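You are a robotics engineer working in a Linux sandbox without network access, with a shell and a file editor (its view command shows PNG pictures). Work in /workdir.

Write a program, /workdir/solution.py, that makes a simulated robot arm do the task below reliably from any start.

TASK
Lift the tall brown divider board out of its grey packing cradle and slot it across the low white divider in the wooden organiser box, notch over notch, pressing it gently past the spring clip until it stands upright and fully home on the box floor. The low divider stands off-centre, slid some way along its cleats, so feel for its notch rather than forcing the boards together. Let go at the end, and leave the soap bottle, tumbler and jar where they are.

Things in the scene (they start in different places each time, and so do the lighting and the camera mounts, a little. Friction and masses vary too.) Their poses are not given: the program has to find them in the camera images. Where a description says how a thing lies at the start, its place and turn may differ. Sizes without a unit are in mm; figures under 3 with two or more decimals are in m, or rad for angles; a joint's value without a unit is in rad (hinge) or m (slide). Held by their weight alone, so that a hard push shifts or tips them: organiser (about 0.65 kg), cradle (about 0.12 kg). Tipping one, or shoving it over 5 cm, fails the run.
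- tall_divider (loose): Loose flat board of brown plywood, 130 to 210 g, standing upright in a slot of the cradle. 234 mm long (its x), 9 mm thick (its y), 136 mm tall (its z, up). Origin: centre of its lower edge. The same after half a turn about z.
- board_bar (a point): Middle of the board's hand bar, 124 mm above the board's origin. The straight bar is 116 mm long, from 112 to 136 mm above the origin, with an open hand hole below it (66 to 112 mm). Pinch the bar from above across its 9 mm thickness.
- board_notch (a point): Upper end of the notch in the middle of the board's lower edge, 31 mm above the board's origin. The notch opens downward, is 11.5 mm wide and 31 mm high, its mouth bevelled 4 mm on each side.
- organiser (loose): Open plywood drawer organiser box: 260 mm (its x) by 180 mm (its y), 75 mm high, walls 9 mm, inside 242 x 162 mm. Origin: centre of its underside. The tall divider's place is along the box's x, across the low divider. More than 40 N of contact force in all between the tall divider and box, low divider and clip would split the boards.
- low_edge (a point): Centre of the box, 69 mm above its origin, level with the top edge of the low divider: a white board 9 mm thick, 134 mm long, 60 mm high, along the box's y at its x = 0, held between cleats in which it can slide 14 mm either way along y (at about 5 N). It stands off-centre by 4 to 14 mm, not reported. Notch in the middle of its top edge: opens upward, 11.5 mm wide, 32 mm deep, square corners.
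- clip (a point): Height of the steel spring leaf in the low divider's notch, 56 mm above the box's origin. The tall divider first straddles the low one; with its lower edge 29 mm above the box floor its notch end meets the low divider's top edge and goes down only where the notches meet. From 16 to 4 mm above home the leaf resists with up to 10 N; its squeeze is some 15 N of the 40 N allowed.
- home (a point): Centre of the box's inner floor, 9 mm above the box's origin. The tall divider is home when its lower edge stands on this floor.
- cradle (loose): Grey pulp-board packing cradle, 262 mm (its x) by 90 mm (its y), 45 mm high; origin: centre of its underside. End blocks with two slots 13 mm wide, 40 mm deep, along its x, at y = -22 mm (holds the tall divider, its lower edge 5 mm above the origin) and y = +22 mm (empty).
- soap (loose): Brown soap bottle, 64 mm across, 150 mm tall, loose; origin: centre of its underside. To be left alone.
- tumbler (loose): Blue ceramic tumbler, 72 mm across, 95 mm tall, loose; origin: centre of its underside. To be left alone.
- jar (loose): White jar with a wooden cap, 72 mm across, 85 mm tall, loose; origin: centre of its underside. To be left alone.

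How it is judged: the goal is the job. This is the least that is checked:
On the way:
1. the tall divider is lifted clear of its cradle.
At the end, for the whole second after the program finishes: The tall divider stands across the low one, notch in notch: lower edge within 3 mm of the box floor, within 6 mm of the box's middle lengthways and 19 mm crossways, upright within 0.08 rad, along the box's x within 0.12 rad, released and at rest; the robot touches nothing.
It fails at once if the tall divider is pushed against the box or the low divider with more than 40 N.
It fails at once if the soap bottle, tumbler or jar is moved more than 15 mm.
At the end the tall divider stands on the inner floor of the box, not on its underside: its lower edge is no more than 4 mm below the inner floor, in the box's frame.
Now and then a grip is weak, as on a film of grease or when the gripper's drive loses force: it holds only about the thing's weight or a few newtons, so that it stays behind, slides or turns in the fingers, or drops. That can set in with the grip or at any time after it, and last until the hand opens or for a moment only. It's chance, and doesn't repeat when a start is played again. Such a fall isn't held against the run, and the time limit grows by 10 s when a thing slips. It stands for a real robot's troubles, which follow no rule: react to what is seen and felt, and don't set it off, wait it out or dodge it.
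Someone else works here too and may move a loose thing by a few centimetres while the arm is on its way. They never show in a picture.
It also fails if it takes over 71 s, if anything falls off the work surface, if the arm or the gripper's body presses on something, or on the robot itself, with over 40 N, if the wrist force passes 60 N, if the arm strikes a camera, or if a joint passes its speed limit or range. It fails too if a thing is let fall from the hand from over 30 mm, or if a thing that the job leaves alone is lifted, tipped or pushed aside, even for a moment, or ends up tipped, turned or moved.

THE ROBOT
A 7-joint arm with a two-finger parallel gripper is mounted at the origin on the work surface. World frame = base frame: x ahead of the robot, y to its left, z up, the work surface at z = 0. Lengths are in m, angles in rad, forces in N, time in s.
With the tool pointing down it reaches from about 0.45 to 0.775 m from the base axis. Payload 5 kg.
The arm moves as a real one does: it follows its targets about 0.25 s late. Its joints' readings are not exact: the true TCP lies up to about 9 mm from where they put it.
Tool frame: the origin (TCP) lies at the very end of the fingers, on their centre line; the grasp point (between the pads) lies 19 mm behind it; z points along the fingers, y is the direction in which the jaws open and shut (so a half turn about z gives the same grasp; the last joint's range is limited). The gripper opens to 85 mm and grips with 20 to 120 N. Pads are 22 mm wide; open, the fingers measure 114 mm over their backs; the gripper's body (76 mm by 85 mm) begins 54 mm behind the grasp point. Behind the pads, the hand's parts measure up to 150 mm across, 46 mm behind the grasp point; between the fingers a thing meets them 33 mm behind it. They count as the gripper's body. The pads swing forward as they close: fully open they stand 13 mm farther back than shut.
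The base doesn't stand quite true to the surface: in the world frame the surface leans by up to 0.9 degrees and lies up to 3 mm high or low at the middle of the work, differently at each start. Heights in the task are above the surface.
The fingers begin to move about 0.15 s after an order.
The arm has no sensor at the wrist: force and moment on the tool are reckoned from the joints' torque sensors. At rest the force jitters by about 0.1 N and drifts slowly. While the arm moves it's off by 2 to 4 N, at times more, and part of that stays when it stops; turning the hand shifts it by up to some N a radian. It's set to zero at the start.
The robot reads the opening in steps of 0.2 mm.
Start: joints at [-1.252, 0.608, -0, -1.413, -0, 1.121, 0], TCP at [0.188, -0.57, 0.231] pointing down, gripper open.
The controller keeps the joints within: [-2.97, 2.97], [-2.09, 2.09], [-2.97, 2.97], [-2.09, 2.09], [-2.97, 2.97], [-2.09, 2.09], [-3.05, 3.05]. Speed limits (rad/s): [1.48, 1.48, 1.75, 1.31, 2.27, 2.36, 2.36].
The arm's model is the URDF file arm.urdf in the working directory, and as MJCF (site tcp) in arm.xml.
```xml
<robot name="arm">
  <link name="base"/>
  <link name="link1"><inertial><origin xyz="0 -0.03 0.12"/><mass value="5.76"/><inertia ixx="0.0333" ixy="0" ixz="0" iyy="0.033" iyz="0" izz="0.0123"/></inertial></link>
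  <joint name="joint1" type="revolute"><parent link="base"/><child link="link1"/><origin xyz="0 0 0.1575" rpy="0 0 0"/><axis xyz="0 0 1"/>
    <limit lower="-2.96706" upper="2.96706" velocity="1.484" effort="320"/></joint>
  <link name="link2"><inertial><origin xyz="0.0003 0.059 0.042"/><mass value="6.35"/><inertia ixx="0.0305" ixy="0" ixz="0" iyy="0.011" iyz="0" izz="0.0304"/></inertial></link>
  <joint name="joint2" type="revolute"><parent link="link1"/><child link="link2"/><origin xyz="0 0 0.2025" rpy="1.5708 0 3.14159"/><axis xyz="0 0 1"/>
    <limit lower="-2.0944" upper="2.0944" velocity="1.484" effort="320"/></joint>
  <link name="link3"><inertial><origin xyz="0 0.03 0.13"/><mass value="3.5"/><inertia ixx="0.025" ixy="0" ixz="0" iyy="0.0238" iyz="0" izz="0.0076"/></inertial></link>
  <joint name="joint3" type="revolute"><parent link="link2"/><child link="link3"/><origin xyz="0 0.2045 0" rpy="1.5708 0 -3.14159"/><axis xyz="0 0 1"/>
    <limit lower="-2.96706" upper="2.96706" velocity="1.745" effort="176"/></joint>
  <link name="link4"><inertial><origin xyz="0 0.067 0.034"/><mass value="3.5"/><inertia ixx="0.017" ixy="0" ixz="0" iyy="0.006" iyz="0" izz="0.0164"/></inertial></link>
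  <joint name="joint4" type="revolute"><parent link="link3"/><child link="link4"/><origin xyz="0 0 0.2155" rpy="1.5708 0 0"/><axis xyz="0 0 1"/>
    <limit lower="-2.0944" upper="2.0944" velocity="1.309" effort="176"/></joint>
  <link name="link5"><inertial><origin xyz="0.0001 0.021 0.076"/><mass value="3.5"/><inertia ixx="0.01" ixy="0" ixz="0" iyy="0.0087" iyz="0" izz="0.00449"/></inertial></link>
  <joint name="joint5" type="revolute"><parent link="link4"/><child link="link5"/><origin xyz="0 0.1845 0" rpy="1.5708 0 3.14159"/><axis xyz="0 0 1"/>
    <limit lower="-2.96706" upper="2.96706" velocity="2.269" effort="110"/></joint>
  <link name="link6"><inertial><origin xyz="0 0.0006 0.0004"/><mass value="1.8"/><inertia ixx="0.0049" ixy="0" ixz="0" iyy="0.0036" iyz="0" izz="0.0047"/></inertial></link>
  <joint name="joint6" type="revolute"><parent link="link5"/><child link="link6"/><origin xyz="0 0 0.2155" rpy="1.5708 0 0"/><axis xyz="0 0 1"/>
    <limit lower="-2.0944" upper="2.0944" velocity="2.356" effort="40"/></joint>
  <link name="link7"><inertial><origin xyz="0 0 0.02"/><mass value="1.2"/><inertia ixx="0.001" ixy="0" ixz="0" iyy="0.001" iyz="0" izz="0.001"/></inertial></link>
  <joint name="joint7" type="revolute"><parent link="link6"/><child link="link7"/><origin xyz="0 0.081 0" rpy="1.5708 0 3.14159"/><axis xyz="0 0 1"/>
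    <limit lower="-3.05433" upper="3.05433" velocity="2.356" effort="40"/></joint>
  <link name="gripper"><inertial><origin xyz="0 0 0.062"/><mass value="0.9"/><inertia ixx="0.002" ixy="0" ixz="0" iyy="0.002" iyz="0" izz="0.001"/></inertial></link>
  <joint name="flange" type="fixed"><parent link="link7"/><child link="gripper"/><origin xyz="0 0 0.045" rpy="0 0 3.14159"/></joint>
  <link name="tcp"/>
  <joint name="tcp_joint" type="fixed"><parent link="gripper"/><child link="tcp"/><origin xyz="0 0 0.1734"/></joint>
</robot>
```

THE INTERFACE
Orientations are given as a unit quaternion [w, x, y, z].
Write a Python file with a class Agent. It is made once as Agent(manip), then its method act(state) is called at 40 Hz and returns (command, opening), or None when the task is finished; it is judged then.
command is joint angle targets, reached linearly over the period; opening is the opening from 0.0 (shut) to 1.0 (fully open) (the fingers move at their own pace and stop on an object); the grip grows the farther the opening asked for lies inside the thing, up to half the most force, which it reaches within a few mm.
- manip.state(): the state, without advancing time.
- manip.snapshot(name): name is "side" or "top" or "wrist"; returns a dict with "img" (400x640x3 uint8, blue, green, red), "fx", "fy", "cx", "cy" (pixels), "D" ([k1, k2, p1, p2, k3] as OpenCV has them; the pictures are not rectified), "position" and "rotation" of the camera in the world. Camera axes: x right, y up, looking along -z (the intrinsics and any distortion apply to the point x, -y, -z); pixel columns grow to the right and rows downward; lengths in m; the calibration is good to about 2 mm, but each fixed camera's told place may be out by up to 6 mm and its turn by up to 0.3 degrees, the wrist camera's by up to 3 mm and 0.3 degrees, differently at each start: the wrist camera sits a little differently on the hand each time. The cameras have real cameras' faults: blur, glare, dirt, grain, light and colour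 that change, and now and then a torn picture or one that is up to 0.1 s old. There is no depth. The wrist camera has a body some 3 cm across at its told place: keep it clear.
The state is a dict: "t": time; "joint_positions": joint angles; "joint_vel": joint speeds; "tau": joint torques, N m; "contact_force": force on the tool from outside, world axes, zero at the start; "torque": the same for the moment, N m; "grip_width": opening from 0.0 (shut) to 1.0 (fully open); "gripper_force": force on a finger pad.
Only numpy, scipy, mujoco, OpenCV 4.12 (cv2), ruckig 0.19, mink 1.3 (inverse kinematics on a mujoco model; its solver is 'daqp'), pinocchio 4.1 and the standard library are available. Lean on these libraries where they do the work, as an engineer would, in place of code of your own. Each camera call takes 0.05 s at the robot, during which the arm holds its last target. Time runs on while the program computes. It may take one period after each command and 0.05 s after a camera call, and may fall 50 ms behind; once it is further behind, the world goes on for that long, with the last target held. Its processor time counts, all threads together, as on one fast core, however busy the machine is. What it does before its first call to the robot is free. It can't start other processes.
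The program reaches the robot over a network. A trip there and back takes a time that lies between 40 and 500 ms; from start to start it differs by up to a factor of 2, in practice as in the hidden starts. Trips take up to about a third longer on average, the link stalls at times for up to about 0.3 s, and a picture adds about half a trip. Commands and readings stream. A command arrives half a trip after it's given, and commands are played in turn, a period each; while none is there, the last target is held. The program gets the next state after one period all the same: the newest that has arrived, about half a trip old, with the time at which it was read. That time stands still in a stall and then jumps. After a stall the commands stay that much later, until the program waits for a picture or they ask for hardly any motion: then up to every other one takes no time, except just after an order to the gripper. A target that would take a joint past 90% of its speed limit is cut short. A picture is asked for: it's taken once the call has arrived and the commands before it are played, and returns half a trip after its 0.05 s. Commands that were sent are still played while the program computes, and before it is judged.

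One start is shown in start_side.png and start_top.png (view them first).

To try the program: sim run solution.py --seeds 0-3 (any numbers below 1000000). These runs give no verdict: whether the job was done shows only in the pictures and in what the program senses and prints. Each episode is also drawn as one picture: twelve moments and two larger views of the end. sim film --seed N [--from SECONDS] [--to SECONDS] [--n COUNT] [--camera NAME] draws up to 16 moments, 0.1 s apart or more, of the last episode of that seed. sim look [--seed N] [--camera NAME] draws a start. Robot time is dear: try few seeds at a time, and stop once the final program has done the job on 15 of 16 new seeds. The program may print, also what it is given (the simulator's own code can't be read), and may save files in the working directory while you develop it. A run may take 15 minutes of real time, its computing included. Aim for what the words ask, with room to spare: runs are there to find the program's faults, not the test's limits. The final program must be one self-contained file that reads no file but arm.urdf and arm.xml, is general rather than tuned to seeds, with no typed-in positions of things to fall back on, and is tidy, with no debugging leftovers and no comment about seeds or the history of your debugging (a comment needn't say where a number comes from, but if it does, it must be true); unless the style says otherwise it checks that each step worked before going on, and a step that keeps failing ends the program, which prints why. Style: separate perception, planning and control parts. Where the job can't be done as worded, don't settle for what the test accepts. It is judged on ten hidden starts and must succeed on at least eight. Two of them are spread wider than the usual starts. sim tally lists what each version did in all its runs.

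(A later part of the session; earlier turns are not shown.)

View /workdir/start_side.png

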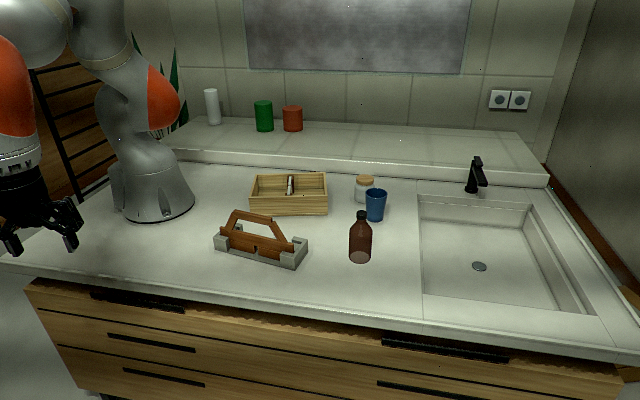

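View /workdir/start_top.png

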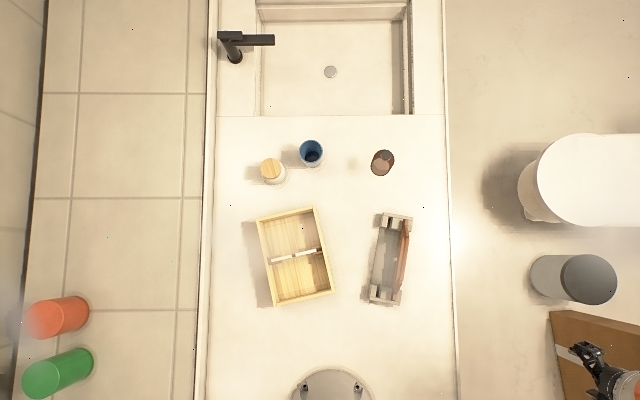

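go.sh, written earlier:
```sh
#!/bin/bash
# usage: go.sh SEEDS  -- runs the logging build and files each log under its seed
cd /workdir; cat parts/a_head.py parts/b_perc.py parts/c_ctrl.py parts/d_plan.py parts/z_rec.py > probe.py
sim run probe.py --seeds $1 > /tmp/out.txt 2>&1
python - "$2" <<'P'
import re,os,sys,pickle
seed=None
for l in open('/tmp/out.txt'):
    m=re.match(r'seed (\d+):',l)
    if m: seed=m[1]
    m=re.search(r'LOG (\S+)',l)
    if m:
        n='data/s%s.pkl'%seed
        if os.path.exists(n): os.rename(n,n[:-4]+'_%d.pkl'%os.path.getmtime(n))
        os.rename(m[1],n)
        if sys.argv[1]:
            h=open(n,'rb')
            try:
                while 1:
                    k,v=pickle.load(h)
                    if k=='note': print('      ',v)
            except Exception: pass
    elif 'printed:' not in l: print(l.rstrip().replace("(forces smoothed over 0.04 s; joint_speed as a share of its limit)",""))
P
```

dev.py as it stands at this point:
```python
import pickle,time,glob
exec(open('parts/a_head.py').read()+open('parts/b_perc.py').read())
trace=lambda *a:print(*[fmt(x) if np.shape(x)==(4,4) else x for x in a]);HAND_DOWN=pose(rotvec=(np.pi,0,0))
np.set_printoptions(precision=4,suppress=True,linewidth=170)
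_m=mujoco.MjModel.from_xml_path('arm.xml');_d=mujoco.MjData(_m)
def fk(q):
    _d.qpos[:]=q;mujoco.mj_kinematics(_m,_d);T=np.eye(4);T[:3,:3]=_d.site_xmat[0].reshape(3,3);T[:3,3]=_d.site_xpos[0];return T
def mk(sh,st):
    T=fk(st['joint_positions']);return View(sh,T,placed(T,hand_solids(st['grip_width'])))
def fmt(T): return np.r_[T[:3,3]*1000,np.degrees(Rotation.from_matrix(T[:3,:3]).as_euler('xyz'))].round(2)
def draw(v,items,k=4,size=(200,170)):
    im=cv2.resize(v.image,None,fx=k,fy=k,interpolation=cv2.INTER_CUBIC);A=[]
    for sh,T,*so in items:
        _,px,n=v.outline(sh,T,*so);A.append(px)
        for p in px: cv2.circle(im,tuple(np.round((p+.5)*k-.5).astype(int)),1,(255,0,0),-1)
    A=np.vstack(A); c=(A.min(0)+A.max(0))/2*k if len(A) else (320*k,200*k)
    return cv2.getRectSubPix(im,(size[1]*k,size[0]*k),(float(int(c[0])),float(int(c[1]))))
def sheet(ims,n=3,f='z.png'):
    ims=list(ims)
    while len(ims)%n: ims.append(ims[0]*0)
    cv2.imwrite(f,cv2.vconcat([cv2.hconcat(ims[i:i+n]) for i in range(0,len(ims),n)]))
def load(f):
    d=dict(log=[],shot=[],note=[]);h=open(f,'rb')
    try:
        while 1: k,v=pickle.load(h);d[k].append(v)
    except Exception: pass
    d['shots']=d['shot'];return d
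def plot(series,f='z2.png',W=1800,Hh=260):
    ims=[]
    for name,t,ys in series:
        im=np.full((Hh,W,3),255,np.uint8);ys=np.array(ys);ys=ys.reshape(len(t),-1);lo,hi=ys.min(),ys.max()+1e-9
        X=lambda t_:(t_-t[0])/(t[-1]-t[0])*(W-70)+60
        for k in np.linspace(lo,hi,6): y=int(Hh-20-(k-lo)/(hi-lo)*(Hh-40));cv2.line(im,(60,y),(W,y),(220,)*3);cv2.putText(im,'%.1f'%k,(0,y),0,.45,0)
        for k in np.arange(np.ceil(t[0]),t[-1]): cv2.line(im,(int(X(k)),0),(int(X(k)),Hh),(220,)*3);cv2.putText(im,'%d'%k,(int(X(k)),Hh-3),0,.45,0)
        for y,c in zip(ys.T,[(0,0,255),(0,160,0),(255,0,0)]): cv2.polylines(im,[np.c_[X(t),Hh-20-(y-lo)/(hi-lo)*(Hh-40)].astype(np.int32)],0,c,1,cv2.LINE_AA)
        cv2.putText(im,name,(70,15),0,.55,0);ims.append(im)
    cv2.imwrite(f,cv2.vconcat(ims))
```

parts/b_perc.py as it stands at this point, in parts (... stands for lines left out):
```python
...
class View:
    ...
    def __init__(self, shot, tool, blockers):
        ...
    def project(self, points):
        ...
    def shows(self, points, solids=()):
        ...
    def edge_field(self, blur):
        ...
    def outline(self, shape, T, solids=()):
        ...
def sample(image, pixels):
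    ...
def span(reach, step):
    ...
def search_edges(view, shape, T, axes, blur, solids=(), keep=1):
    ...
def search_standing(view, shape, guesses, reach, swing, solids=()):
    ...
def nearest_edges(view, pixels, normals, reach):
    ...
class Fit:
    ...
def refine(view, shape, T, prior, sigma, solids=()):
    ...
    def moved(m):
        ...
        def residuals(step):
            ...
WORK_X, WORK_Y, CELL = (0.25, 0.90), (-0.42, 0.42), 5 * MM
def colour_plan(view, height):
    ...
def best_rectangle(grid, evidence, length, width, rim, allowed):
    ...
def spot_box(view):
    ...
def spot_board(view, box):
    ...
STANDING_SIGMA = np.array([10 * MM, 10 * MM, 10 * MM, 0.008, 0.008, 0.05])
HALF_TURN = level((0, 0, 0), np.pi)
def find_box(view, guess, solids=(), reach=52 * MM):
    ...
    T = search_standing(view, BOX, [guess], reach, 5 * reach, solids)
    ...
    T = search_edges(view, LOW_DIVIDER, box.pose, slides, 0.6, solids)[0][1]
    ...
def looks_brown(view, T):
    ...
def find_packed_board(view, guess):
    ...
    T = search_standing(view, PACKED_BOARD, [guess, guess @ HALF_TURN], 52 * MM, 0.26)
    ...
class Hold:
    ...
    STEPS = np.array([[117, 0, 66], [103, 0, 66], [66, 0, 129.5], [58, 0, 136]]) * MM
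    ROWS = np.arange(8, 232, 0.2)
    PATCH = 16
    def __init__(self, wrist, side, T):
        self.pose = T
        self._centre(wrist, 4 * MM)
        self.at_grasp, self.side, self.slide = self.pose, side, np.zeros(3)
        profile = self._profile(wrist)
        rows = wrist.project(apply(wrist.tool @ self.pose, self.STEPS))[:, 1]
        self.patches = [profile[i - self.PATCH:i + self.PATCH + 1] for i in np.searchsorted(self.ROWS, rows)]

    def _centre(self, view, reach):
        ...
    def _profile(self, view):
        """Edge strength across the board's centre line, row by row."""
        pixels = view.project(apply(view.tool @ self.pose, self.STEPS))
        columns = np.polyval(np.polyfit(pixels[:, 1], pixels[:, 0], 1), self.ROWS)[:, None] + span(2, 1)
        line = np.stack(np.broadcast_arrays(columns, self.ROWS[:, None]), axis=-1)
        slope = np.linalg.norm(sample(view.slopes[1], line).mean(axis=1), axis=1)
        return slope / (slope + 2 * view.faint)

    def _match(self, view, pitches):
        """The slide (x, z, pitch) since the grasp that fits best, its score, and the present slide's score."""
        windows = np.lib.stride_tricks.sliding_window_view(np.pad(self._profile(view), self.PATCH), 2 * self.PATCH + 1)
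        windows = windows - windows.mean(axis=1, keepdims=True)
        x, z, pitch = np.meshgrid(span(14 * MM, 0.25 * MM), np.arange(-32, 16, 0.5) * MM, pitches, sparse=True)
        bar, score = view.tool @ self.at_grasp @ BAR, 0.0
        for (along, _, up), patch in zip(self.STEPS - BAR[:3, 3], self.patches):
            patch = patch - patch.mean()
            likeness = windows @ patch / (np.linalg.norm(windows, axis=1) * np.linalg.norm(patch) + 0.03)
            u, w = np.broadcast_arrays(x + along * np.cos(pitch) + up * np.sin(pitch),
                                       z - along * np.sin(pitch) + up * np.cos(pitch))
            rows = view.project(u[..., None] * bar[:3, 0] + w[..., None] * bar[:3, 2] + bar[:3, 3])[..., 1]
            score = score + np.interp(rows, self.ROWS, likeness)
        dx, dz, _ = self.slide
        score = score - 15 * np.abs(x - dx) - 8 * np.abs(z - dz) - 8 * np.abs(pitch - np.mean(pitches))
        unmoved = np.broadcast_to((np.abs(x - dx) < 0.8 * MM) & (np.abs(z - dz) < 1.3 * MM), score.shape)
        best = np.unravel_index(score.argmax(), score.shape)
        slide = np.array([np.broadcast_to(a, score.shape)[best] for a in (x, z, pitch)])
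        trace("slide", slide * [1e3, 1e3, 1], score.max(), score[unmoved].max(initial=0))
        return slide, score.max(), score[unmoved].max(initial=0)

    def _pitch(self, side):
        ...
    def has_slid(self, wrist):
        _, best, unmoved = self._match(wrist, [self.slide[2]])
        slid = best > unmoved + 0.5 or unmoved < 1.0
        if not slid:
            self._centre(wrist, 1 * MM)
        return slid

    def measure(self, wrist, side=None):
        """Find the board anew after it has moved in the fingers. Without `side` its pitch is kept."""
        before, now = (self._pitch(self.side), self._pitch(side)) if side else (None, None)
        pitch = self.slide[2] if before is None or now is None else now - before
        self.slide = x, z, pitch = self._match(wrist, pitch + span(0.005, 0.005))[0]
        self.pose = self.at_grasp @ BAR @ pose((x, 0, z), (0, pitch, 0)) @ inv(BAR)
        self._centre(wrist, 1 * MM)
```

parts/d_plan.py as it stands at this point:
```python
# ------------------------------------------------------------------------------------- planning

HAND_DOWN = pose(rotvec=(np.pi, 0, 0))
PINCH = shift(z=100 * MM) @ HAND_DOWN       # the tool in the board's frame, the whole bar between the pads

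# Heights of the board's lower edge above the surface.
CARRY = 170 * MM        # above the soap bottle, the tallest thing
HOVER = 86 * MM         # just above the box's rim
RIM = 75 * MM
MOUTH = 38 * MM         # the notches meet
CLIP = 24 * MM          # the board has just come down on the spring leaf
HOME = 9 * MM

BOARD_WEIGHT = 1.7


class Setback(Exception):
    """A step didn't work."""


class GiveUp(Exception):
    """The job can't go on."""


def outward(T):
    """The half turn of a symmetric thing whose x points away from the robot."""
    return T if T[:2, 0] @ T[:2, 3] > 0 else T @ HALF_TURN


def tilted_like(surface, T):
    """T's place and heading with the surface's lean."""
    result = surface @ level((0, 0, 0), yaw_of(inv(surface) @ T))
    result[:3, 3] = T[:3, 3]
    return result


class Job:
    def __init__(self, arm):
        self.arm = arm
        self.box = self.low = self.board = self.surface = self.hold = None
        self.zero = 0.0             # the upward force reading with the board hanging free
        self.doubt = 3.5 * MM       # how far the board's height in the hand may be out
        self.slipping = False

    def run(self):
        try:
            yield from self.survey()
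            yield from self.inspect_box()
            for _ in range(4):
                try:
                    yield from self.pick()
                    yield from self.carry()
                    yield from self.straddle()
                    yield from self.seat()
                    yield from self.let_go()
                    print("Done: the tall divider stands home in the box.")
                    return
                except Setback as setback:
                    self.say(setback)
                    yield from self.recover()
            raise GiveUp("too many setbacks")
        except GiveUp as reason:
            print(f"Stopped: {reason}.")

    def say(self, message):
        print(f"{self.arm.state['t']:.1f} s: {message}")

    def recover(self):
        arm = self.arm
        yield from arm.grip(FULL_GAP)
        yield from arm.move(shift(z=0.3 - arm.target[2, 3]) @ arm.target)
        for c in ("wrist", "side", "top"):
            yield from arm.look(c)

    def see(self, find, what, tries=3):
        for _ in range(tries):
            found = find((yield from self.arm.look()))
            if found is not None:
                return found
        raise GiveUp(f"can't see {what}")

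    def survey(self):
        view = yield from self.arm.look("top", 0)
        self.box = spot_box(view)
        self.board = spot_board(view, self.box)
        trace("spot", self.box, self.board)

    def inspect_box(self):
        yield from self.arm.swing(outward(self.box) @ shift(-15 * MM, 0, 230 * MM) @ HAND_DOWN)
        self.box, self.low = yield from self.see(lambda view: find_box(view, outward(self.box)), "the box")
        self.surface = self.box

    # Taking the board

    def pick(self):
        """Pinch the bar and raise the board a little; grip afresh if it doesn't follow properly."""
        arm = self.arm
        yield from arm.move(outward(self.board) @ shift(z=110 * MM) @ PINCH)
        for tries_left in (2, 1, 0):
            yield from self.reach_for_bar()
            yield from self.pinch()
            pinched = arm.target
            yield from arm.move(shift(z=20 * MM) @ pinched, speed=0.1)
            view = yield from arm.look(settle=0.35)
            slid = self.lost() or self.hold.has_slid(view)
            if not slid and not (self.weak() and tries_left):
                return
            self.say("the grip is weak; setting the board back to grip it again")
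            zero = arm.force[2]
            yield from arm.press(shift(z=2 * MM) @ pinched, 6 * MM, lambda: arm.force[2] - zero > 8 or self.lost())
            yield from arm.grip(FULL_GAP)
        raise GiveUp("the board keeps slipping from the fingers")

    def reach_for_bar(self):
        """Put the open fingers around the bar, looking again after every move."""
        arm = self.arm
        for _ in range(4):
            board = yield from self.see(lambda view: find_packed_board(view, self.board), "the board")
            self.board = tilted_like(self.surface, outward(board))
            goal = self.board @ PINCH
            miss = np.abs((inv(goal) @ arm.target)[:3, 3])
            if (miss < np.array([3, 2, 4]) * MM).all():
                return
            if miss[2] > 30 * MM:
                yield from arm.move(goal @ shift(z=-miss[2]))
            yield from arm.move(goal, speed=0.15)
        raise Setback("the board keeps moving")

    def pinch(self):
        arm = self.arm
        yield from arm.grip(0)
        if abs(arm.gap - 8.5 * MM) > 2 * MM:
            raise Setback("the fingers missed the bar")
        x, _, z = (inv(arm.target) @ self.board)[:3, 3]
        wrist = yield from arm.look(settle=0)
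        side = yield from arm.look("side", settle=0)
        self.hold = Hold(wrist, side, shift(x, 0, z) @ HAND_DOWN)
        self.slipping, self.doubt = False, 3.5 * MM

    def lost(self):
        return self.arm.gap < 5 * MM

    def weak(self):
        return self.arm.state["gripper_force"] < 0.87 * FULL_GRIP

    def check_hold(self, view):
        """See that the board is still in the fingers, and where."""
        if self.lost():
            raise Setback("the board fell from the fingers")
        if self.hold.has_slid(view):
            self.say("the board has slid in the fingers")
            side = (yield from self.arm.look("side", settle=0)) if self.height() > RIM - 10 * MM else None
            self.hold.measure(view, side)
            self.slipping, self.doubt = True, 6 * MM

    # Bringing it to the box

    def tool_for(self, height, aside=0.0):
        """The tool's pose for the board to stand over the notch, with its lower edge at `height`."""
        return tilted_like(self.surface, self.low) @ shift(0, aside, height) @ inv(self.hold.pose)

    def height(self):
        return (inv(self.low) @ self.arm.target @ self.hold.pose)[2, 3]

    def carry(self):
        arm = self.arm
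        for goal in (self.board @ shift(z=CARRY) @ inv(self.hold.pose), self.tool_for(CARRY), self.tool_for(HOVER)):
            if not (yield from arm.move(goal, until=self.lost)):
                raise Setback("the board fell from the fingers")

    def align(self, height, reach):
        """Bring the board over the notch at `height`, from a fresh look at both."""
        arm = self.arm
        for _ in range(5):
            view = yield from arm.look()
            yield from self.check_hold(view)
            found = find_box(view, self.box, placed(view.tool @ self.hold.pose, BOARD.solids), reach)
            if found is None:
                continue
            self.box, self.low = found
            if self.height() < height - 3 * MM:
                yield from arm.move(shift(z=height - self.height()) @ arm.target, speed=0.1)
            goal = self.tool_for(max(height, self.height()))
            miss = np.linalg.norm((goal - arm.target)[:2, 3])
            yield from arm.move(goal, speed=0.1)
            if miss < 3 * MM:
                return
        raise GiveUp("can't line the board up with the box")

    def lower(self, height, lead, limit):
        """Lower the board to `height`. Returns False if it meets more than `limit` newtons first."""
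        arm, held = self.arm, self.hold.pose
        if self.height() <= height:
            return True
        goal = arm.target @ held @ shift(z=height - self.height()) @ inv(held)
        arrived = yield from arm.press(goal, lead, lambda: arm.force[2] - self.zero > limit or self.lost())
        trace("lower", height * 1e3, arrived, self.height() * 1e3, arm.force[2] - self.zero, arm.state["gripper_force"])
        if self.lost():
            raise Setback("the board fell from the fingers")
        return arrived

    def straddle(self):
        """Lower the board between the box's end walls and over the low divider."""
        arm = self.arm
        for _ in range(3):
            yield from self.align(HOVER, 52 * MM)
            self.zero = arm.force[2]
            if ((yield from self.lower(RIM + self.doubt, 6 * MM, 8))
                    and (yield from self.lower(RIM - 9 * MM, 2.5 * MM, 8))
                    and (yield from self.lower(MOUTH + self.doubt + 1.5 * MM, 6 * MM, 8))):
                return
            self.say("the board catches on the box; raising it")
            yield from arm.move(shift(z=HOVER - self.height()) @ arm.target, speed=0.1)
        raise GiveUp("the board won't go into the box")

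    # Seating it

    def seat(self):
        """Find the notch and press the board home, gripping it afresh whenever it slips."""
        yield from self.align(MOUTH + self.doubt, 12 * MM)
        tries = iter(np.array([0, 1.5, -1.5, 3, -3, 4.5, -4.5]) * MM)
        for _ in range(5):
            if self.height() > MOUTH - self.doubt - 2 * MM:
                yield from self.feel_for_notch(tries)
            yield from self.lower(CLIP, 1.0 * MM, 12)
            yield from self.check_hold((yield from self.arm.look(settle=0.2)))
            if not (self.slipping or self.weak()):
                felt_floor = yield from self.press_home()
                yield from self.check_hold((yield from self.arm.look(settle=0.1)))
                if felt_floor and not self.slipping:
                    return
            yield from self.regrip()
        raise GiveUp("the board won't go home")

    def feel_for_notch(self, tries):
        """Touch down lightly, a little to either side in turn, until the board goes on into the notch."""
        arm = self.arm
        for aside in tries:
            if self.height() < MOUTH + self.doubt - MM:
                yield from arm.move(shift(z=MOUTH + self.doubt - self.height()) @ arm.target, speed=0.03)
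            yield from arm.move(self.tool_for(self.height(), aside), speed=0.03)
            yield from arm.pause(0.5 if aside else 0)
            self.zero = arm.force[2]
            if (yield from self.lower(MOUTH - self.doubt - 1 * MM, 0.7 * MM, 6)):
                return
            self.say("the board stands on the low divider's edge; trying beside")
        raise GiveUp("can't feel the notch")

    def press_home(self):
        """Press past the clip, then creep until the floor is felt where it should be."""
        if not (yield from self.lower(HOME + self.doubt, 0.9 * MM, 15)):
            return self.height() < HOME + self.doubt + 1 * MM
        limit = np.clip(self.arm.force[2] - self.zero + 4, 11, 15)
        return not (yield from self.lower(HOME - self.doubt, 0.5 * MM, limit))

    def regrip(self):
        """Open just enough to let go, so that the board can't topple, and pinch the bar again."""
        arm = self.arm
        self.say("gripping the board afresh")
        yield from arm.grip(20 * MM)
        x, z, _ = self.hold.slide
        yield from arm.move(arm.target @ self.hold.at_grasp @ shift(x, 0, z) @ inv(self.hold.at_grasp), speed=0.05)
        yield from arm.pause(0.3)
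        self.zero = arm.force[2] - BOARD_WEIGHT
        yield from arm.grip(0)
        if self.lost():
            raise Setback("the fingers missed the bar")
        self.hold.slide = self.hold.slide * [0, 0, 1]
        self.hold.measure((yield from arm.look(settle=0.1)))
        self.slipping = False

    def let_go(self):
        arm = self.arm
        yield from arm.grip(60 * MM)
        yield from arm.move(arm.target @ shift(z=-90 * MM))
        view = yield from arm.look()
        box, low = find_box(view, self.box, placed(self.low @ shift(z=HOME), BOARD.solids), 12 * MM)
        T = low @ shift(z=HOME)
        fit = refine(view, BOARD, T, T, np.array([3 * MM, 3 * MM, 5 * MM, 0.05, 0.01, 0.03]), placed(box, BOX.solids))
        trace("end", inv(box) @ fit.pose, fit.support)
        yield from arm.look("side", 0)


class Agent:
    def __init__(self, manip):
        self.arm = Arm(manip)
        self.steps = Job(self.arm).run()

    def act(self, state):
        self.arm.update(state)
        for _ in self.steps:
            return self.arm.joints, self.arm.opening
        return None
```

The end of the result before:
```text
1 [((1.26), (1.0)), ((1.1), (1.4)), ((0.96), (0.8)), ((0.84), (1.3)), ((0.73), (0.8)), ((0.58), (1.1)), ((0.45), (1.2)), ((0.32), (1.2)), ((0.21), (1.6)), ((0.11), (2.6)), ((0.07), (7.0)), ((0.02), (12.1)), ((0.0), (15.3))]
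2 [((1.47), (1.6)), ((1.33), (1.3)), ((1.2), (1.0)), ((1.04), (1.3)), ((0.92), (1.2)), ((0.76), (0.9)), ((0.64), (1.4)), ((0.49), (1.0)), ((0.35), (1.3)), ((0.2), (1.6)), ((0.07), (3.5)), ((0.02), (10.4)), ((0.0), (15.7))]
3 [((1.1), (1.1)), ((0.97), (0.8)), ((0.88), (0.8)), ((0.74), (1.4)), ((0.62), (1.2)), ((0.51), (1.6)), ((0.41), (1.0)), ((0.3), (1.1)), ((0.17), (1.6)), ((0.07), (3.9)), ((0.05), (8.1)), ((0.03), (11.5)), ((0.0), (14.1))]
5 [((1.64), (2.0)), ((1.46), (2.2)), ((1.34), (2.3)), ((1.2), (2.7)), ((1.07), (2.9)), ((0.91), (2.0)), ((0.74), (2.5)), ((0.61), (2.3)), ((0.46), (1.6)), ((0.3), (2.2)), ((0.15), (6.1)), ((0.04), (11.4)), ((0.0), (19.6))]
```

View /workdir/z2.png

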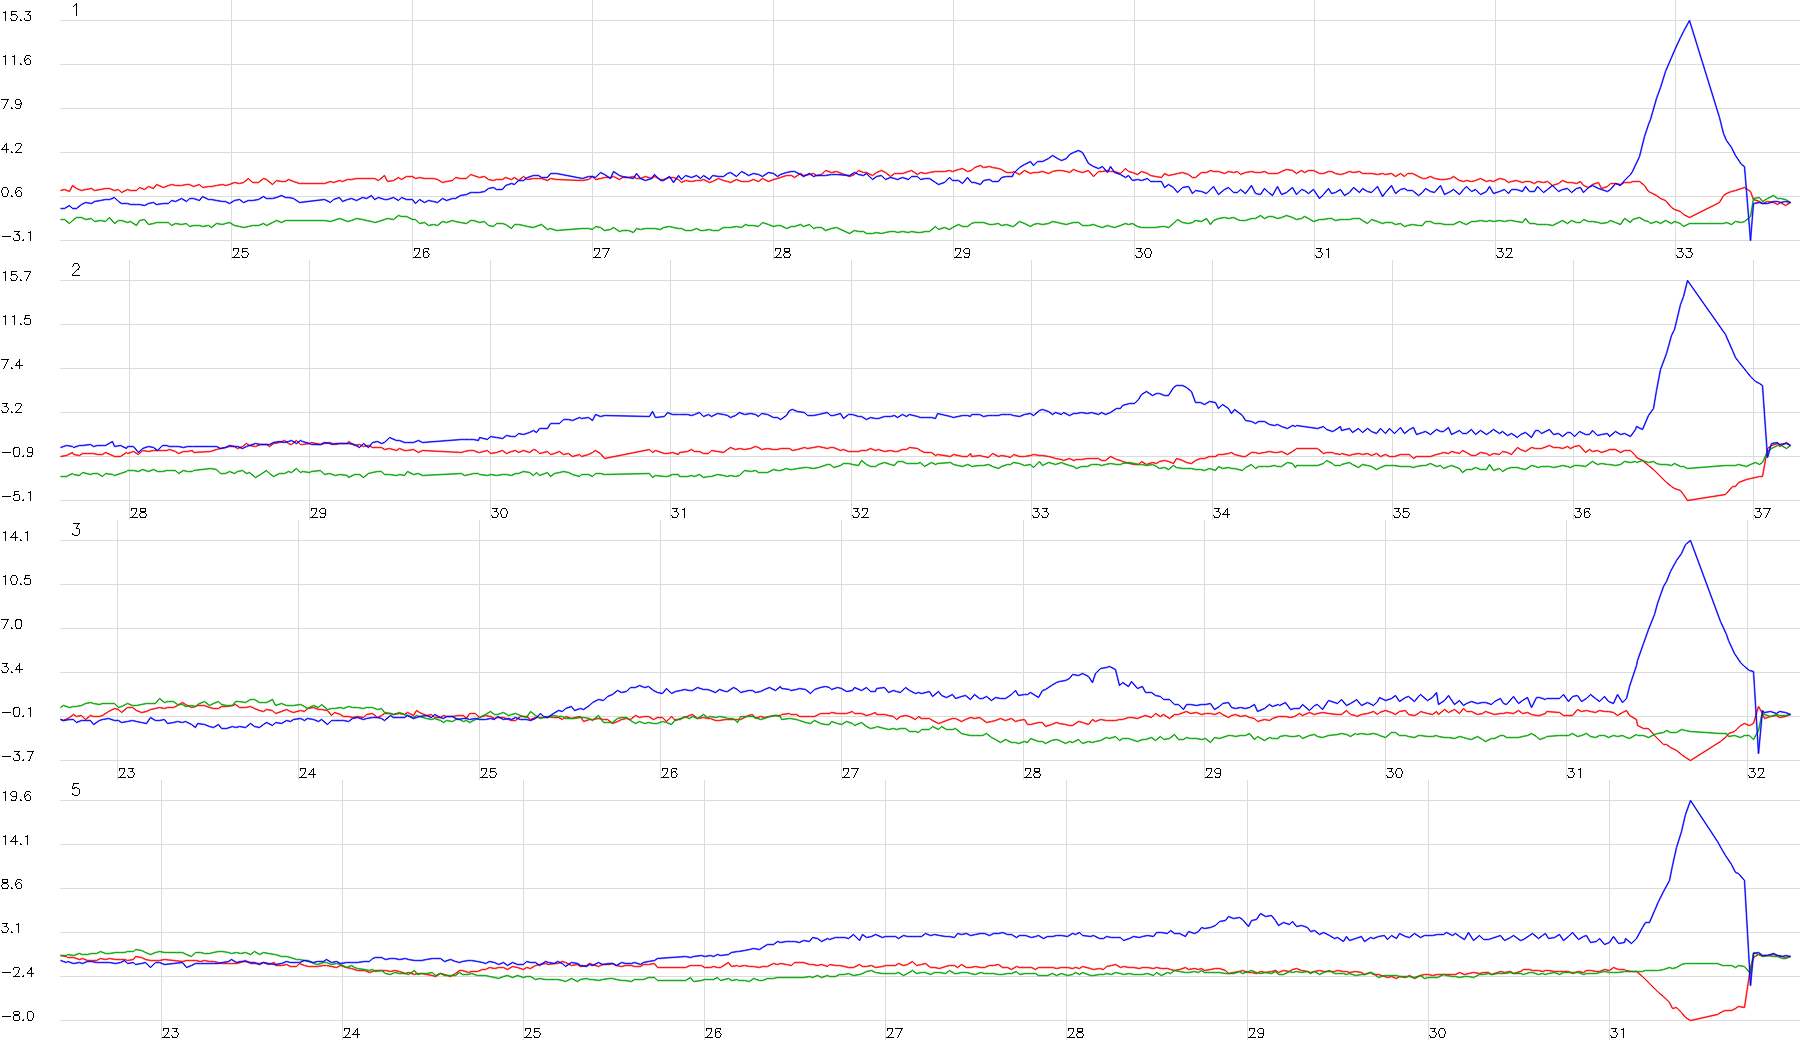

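```bash
cd /workdir; python - <<'E'
b=open('parts/b_perc.py').read()
b=b.replace('''        profile = self._profile(wrist)
        rows = wrist.project(apply(wrist.tool @ self.pose, self.STEPS))[:, 1]
''','''        self._learn(wrist)

    def _learn(self, view):
        """Remember how the steps look in the present light."""
        profile = self._profile(view)
        rows = view.project(apply(view.tool @ self.pose, self.STEPS))[:, 1]
''').replace("for i in np.searchsorted(self.ROWS, rows)]","""
                        for i in np.searchsorted(self.ROWS, rows).clip(self.PATCH, len(self.ROWS) - self.PATCH - 1)]""").replace("self.PATCH + 1] \n","self.PATCH + 1]\n")
b=b.replace("score - 15 * np.abs(x - dx) - 8 * np.abs(z - dz)","score - 40 * np.abs(x - dx) - pull * np.abs(z - dz)").replace("def _match(self, view, pitches):","def _match(self, view, pitches, pull=12):")
b=b.replace('''            self._centre(wrist, 1 * MM)
        return slid''','''            self._centre(wrist, 1 * MM)
        if not slid and best < unmoved + 0.05:
            self._learn(wrist)
        return slid''')
b=b.replace('''        self.slide = x, z, pitch = self._match(wrist, pitch + span(0.005, 0.005))[0]
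''','''        self._adopt(wrist, self._match(wrist, pitch + span(0.005, 0.005))[0])

    def regripped(self, wrist):
        """Find the board anew after the hand has made up for its slide."""
        self.slide = self.slide * [0, 0, 1]
        self._adopt(wrist, self._match(wrist, [self.slide[2]], pull=100)[0])

    def _adopt(self, wrist, slide):
        self.slide = x, z, pitch = slide
''')
open('parts/b_perc.py','w').write(b)
c=open('parts/c_ctrl.py').read()
i=c.index('    def press');j=c.index('    def grip')
c=c[:i]+'''    def press(self, T, lead, limit, stop):
        """Creep down to T with the target never more than `lead` ahead of the measured TCP.

        That bounds the force of an unexpected contact whatever the network does. The move ends early, with
        the target eased back and False returned, if the upward force passes `limit`, if it climbs as
        steeply as on something solid, if the arm stalls, or if `stop()` holds.
        """
        start = self.target
        travel = T[:3, 3] - start[:3, 3]
        length = np.linalg.norm(travel)
        direction, asked = travel / max(length, 1e-9), 0.0
        history = deque(maxlen=round(2.0 / PERIOD))
        while True:
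            reached, force = (self.tool[:3, 3] - start[:3, 3]) @ direction, self.force[2]
            history.append((reached, force))
            solid = force - min(f for s, f in history if s > reached - 0.6 * MM) > 4.5
            stalled = len(history) == history.maxlen and reached - history[0][0] < 0.15 * MM
            if force > limit or solid or stalled or stop():
                self.aim(pose((reached - 0.15 * MM) * direction) @ start)
                return False
            if asked >= length:
                return True
            asked = min(asked + lead * PERIOD / FOLLOW_TIME, max(asked, reached + lead), length)
            self.aim(pose(asked * direction) @ start)
            yield

'''+c[j:]
c=c.replace("maxlen=3","maxlen=2")
open('parts/c_ctrl.py','w').write(c)
d=open('parts/d_plan.py').read()
d=d.replace("""            zero = arm.force[2]
            yield from arm.press(shift(z=2 * MM) @ pinched, 6 * MM, lambda: arm.force[2] - zero > 8 or self.lost())
""","""            yield from arm.press(shift(z=2 * MM) @ pinched, 4 * MM, arm.force[2] + 8, self.lost)
""").replace("lambda: arm.force[2] - self.zero > limit or self.lost())","self.zero + limit, self.lost)")
d=d.replace('''        return self.arm.state["gripper_force"] < 0.87 * FULL_GRIP''','''        """Whether the pad force is low, or has changed as it does when the board shifts on the pads."""
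        squeeze = self.arm.state["gripper_force"]
        return squeeze < 0.87 * FULL_GRIP or abs(squeeze - self.squeeze) > 3.5''')
d=d.replace("        self.slipping, self.doubt = False, 3.5 * MM\n","        self.slipping, self.doubt, self.squeeze = False, 3.5 * MM, arm.state[\"gripper_force\"]\n")
d=d.replace("            self.slipping, self.doubt = True, 6 * MM\n","""        if slid or self.weak():
            self.slipping, self.doubt = True, 7 * MM
""").replace("        if self.hold.has_slid(view):\n","        slid = self.hold.has_slid(view)\n        if slid:\n")
d=d.replace("if not (self.slipping or self.weak()):","if not self.slipping:")
d=d.replace("""        self.hold.slide = self.hold.slide * [0, 0, 1]
        self.hold.measure((yield from arm.look(settle=0.1)))
        self.slipping = False
""","""        self.hold.regripped((yield from arm.look(settle=0.1)))
        self.slipping, self.squeeze = False, arm.state["gripper_force"]
""").replace("CLIP = 24 * MM          # the board has just come down on the spring leaf","CLIP = 21 * MM          # the spring leaf bears the board")
d=d.replace("self.lower(CLIP, 1.0 * MM, 12)","self.lower(CLIP, 1.0 * MM, 14)").replace("0.9 * MM, 15)","0.8 * MM, 14)")
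d=d.replace("""        limit = np.clip(self.arm.force[2] - self.zero + 4, 11, 15)
        return not (yield from self.lower(HOME - self.doubt, 0.5 * MM, limit))""","""        return not (yield from self.lower(HOME - self.doubt, 0.4 * MM, 14))""").replace("0.7 * MM, 6)","0.7 * MM, 7)")
d=d.replace("        self.slipping = False\n\n    def run","        self.squeeze = 0.0          # the pad force just after gripping\n        self.slipping = False\n\n    def run")
open('parts/d_plan.py','w').write(d)
E
./go.sh 7-12 v | grep -v -e ' red ' -e ' held ' -e ' spot '
```

```text
seed 7: ran (39.62 s, 1.22 s of it while the program computed)
  peaks : {'wrist_N': 10.36, 'joint_speed': 0.7}
       2.5 box [509.7 -219.0 -4.5 0.6 0.5 -14.5] 0.90 [-0.4 8.2 0.0 0.0 0.0 0.0] 0.83
       4.7 packed [442.4 33.3 5.8 0.5 0.6 16.2] 0.74 [442.6 33.7 5.3 0.7 0.6 16.1] 0.83
       7.1 packed [442.4 32.8 6.2 0.5 0.1 16.2] 0.80 [442.1 33.1 5.0 0.6 0.1 16.2] 0.92
       9.7 slide [ 0.  -0.5  0. ] 3.55 3.55
       13.7 slide [0. 1. 0.] 3.40 3.40
       13.7 box [509.7 -219.7 -4.2 0.0 0.6 -14.6] 0.91 [-0.4 8.3 0.0 0.0 0.0 0.0] 0.81
       14.4 lower 78.50 True 78.50 -0.04 58.46
       16.4 lower 66.00 True 66.00 -0.78 58.46
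       17.8 lower 43.00 True 43.00 -1.41 58.46
       18.5 slide [ 0. -1.  0.] 3.47 3.47
       18.5 box [509.7 -219.9 -3.9 -0.4 0.7 -14.7] 0.90 [-0.3 8.5 0.1 0.0 -0.0 0.1] 0.75
       23.2 lower 33.50 True 33.50 -0.29 58.46
       27.5 lower 21.00 True 21.00 3.07 59.09
       28.0 slide [-0.25  0.5   0.  ] 3.47 3.47
       32.3 lower 12.50 True 12.50 3.85 59.11
       35.4 lower 5.50 False 10.34 7.93 59.67
       35.7 slide [0. 0. 0.] 3.43 3.43
       38.0 box [509.7 -219.3 -3.9 0.5 0.7 -14.6] 0.87 [-0.3 8.1 0.0 0.0 -0.0 0.0] 0.84
       38.0 end [0.7 7.4 8.1 -0.0 -0.1 -0.0] 0.83
    Done: the tall divider stands home in the box.
seed 8: ran (42.28 s, 1.36 s of it while the program computed)
  peaks : {'wrist_N': 13.32, 'joint_speed': 0.74}; upsets: ['organiser was moved 16 mm at 15.2 s']
       3.2 box [436.7 164.9 -2.2 -0.2 0.8 14.2] 0.91 [-0.1 6.2 0.0 0.0 0.0 0.0] 0.87
       5.9 packed [429.2 -228.9 3.9 -0.2 0.7 -7.4] 0.73 [429.3 -229.3 3.3 -0.4 0.6 -7.5] 0.86
       8.4 packed [428.0 -228.7 7.0 -0.2 1.3 -7.4] 0.69 [428.0 -230.1 5.5 -0.7 1.2 -7.2] 0.79
       10.9 slide [0. 0. 0.] 3.89 3.89
       15.4 slide [-0.25  2.5   0.  ] 3.32 3.11
       15.4 box [443.4 176.8 -1.7 -0.4 1.2 13.9] 0.72 [1.9 5.0 -0.0 0.0 0.0 0.0] 0.78
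       16.7 slide [-0.25  1.5   0.  ] 3.29 3.24
       16.7 box [446.1 177.9 -2.1 -0.1 0.9 14.1] 0.89 [-0.5 5.8 0.1 -0.0 -0.0 -0.0] 0.87
       17.5 lower 78.50 True 78.50 0.36 58.30
       19.6 lower 66.00 True 66.00 0.95 58.30
       21.1 lower 43.00 True 43.00 1.52 58.30
       21.8 slide [-0.25  2.5   0.  ] 3.19 3.08
       21.8 box [446.4 178.3 -1.7 0.5 0.7 14.2] 0.89 [-0.3 5.8 0.0 -0.0 0.0 -0.1] 0.77
       26.7 lower 33.50 True 33.50 1.16 58.31
       31.2 lower 21.00 True 21.00 4.49 58.99
       31.6 slide [0.25 0.5  0.  ] 3.08 3.08
       35.6 lower 12.50 True 12.50 4.54 58.98
       38.1 lower 5.50 False 10.68 8.51 59.52
       38.4 slide [0. 0. 0.] 3.34 3.34
       40.7 box [445.7 179.3 -2.0 0.4 0.9 14.0] 0.90 [-0.4 6.2 0.0 0.0 -0.0 0.0] 0.87
       40.7 end [0.7 4.0 8.1 -0.9 0.3 0.4] 0.84
    Done: the tall divider stands home in the box.
seed 9: ran (40.62 s, 1.38 s of it while the program computed)
  peaks : {'wrist_N': 9.22, 'joint_speed': 0.69}; upsets: ['organiser was moved 22 mm at 14.1 s']
       2.4 box [418.2 -212.2 0.4 0.0 0.8 13.7] 0.95 [-0.1 11.9 -0.0 0.0 0.0 0.0] 0.80
       5.2 packed [529.3 193.9 3.9 -0.4 0.5 21.1] 0.73 [529.6 193.5 3.4 -0.6 0.5 21.1] 0.86
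       7.5 packed [528.2 193.4 4.8 -0.3 1.0 21.0] 0.62 [528.0 193.8 3.2 -0.1 1.0 20.9] 0.78
       9.8 slide [0. 1. 0.] 3.66 3.66
       14.3 slide [-0.25 -1.    0.  ] 3.67 3.67
       14.3 box [398.8 -223.3 0.7 -0.2 0.8 13.7] 0.93 [-0.4 14.8 0.0 0.0 -0.0 0.0] 0.76
       15.6 slide [0. 0. 0.] 3.77 3.77
       15.6 box [398.9 -223.5 0.7 -0.4 0.9 13.7] 0.95 [-0.2 12.0 -0.0 0.0 -0.0 0.0] 0.82
       16.5 lower 78.50 True 78.50 0.64 58.34
       18.4 lower 66.00 True 66.00 2.09 58.34
       19.8 lower 43.00 True 43.00 1.57 58.34
       20.4 slide [0.  0.5 0. ] 3.64 3.64
       20.4 box [398.4 -223.7 1.1 -0.4 1.1 13.7] 0.90 [0.0 12.5 0.0 0.0 -0.0 0.0] 0.75
       24.6 lower 33.50 True 33.50 -0.32 58.34
       29.0 lower 21.00 True 21.00 4.08 58.91
       29.4 slide [0. 0. 0.] 3.74 3.74
       33.4 lower 12.50 True 12.50 3.49 58.96
       36.7 lower 5.50 False 10.15 6.98 59.66
       36.9 slide [ 0.  -0.5  0. ] 3.73 3.73
       39.1 box [398.3 -221.9 0.5 -0.1 0.8 13.7] 0.97 [0.3 12.0 -0.0 -0.0 0.0 -0.0] 0.80
       39.1 end [-0.8 11.3 12.8 0.1 0.7 0.1] 0.81
    Done: the tall divider stands home in the box.
seed 10: ran (43.43 s, 1.24 s of it while the program computed)
  peaks : {'wrist_N': 9.29, 'joint_speed': 0.74}
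       3.2 box [614.9 211.6 -1.7 0.2 0.7 -18.5] 0.94 [-0.0 11.5 0.0 0.0 0.0 0.0] 0.89
       6.2 packed [429.4 -224.8 4.3 0.7 1.0 17.1] 0.77 [430.3 -224.7 3.1 0.6 0.8 17.0] 0.94
       8.7 packed [429.2 -225.1 4.0 0.7 0.7 17.2] 0.74 [430.6 -224.6 3.2 0.7 0.6 17.1] 0.92
       11.2 slide [ 0.  -0.5  0. ] 3.84 3.84
       16.0 slide [  7.5 -26.    0. ] 2.46 2.17
       16.0 box [614.7 211.4 -1.6 0.1 0.9 -18.6] 0.88 [-0.1 11.7 0.1 0.0 -0.0 0.0] 0.85
       16.8 lower 78.50 True 78.50 0.89 58.42
       18.7 lower 66.00 True 66.00 0.80 58.42
       20.0 lower 43.00 True 43.00 1.15 58.42
       20.7 slide [-0.25  2.5   0.  ] 2.16 2.06
       20.7 box [614.7 211.0 -1.5 -0.1 1.2 -18.5] 0.88 [-0.2 11.4 0.0 0.0 -0.0 0.0] 0.79
       25.6 lower 33.50 True 33.50 -0.56 58.42
       30.1 lower 21.00 True 21.00 0.36 58.66
       30.5 slide [-0.25  3.    0.  ] 2.61 2.37
       34.9 lower 12.50 True 12.50 4.68 59.29
       39.3 lower 5.50 False 9.02 7.87 59.64
       39.5 slide [-0.25  1.5   0.  ] 2.71 2.70
       41.8 box [614.6 211.2 -1.7 -0.0 0.9 -18.5] 0.93 [-0.1 11.1 0.0 -0.0 0.0 -0.1] 0.88
       41.8 end [-0.5 10.6 8.4 -0.1 0.1 0.0] 0.89
    Done: the tall divider stands home in the box.
seed 11: stopped at 3.03 s: the program stopped with an error, or used up its computing time (3.03 s, 0.24 s of it while the program computed)
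  peaks : {'wrist_N': 2.58, 'joint_speed': 0.74}
    Traceback (most recent call last):
      File "/workdir/probe.py", line 917, in act
        _now[0] = st['t']; r = super().act(st)
                               ~~~~~~~~~~~^^^^
      File "/workdir/probe.py", line 891, in act
        for _ in self.steps:
                 ^^^^^^^^^^
      File "/workdir/probe.py", line 650, in run
        yield from self.pick()
      File "/workdir/probe.py", line 697, in pick
        yield from arm.move(outward(self.board) @ shift(z=110 * MM) @ PINCH)
                            ~~~~~~~^^^^^^^^^^^^
      File "/workdir/probe.py", line 625, in outward
        return T if T[:2, 0] @ T[:2, 3] > 0 else T @ HALF_TURN
                    ~^^^^^^^
    TypeError: 'NoneType' object is not subscriptable
       3.0 box [429.5 70.5 -7.9 -0.5 0.3 -24.9] 0.85 [-0.3 7.1 0.0 -0.0 -0.0 0.0] 0.91
seed 12: ran (39.43 s, 1.17 s of it while the program computed)
  peaks : {'wrist_N': 10.83, 'joint_speed': 0.73}
       2.7 box [538.7 -75.1 -0.3 -0.1 -0.1 -17.2] 0.86 [-0.3 7.0 0.1 0.0 -0.0 0.0] 0.80
       5.0 packed [496.7 219.2 2.3 -0.1 0.3 -20.5] 0.77 [496.5 217.9 1.7 -0.8 0.2 -20.5] 0.90
       7.4 packed [496.2 218.7 5.5 -0.3 0.5 -20.5] 0.72 [495.5 218.7 3.3 -0.4 0.7 -20.6] 0.84
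       9.8 slide [ 0.  -0.5  0. ] 3.67 3.67
       13.9 slide [ 0. -1.  0.] 3.43 3.43
       13.9 box [538.8 -75.2 0.2 -0.1 0.1 -17.2] 0.86 [-0.2 6.4 0.1 -0.0 -0.0 -0.0] 0.82
       14.7 lower 78.50 True 78.50 -0.24 58.31
       16.6 lower 66.00 True 66.00 -0.63 58.31
       17.9 lower 43.00 True 43.00 -1.25 58.31
       18.6 slide [ 0.  -0.5  0. ] 3.52 3.52
       18.6 box [538.6 -75.5 0.4 -0.1 0.2 -17.2] 0.84 [-0.3 6.6 0.1 0.0 -0.0 0.0] 0.73
       23.1 lower 33.50 True 33.50 -0.25 58.32
       27.2 lower 21.00 True 21.00 2.19 58.83
       27.6 slide [ 0. -1.  0.] 3.69 3.69
       31.8 lower 12.50 True 12.50 3.59 59.05
       35.4 lower 5.50 False 9.52 7.47 59.73
       35.6 slide [0. 1. 0.] 3.56 3.56
       37.9 box [539.8 -74.2 0.0 -0.2 0.0 -17.1] 0.89 [-0.6 6.7 0.1 0.0 0.0 0.0] 0.80
       37.9 end [-0.2 5.5 14.0 -0.3 0.5 -0.2] 0.80
    Done: the tall divider stands home in the box.
seed 7 drawn, picture: /workdir/pics/film_18_7.png
seed 8 drawn, picture: /workdir/pics/film_18_8.png
seed 9 drawn, picture: /workdir/pics/film_18_9.png
seed 10 drawn, picture: /workdir/pics/film_18_10.png
seed 11 drawn, picture: /workdir/pics/film_18_11.png
seed 12 drawn, picture: /workdir/pics/film_18_12.png
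6 run
```

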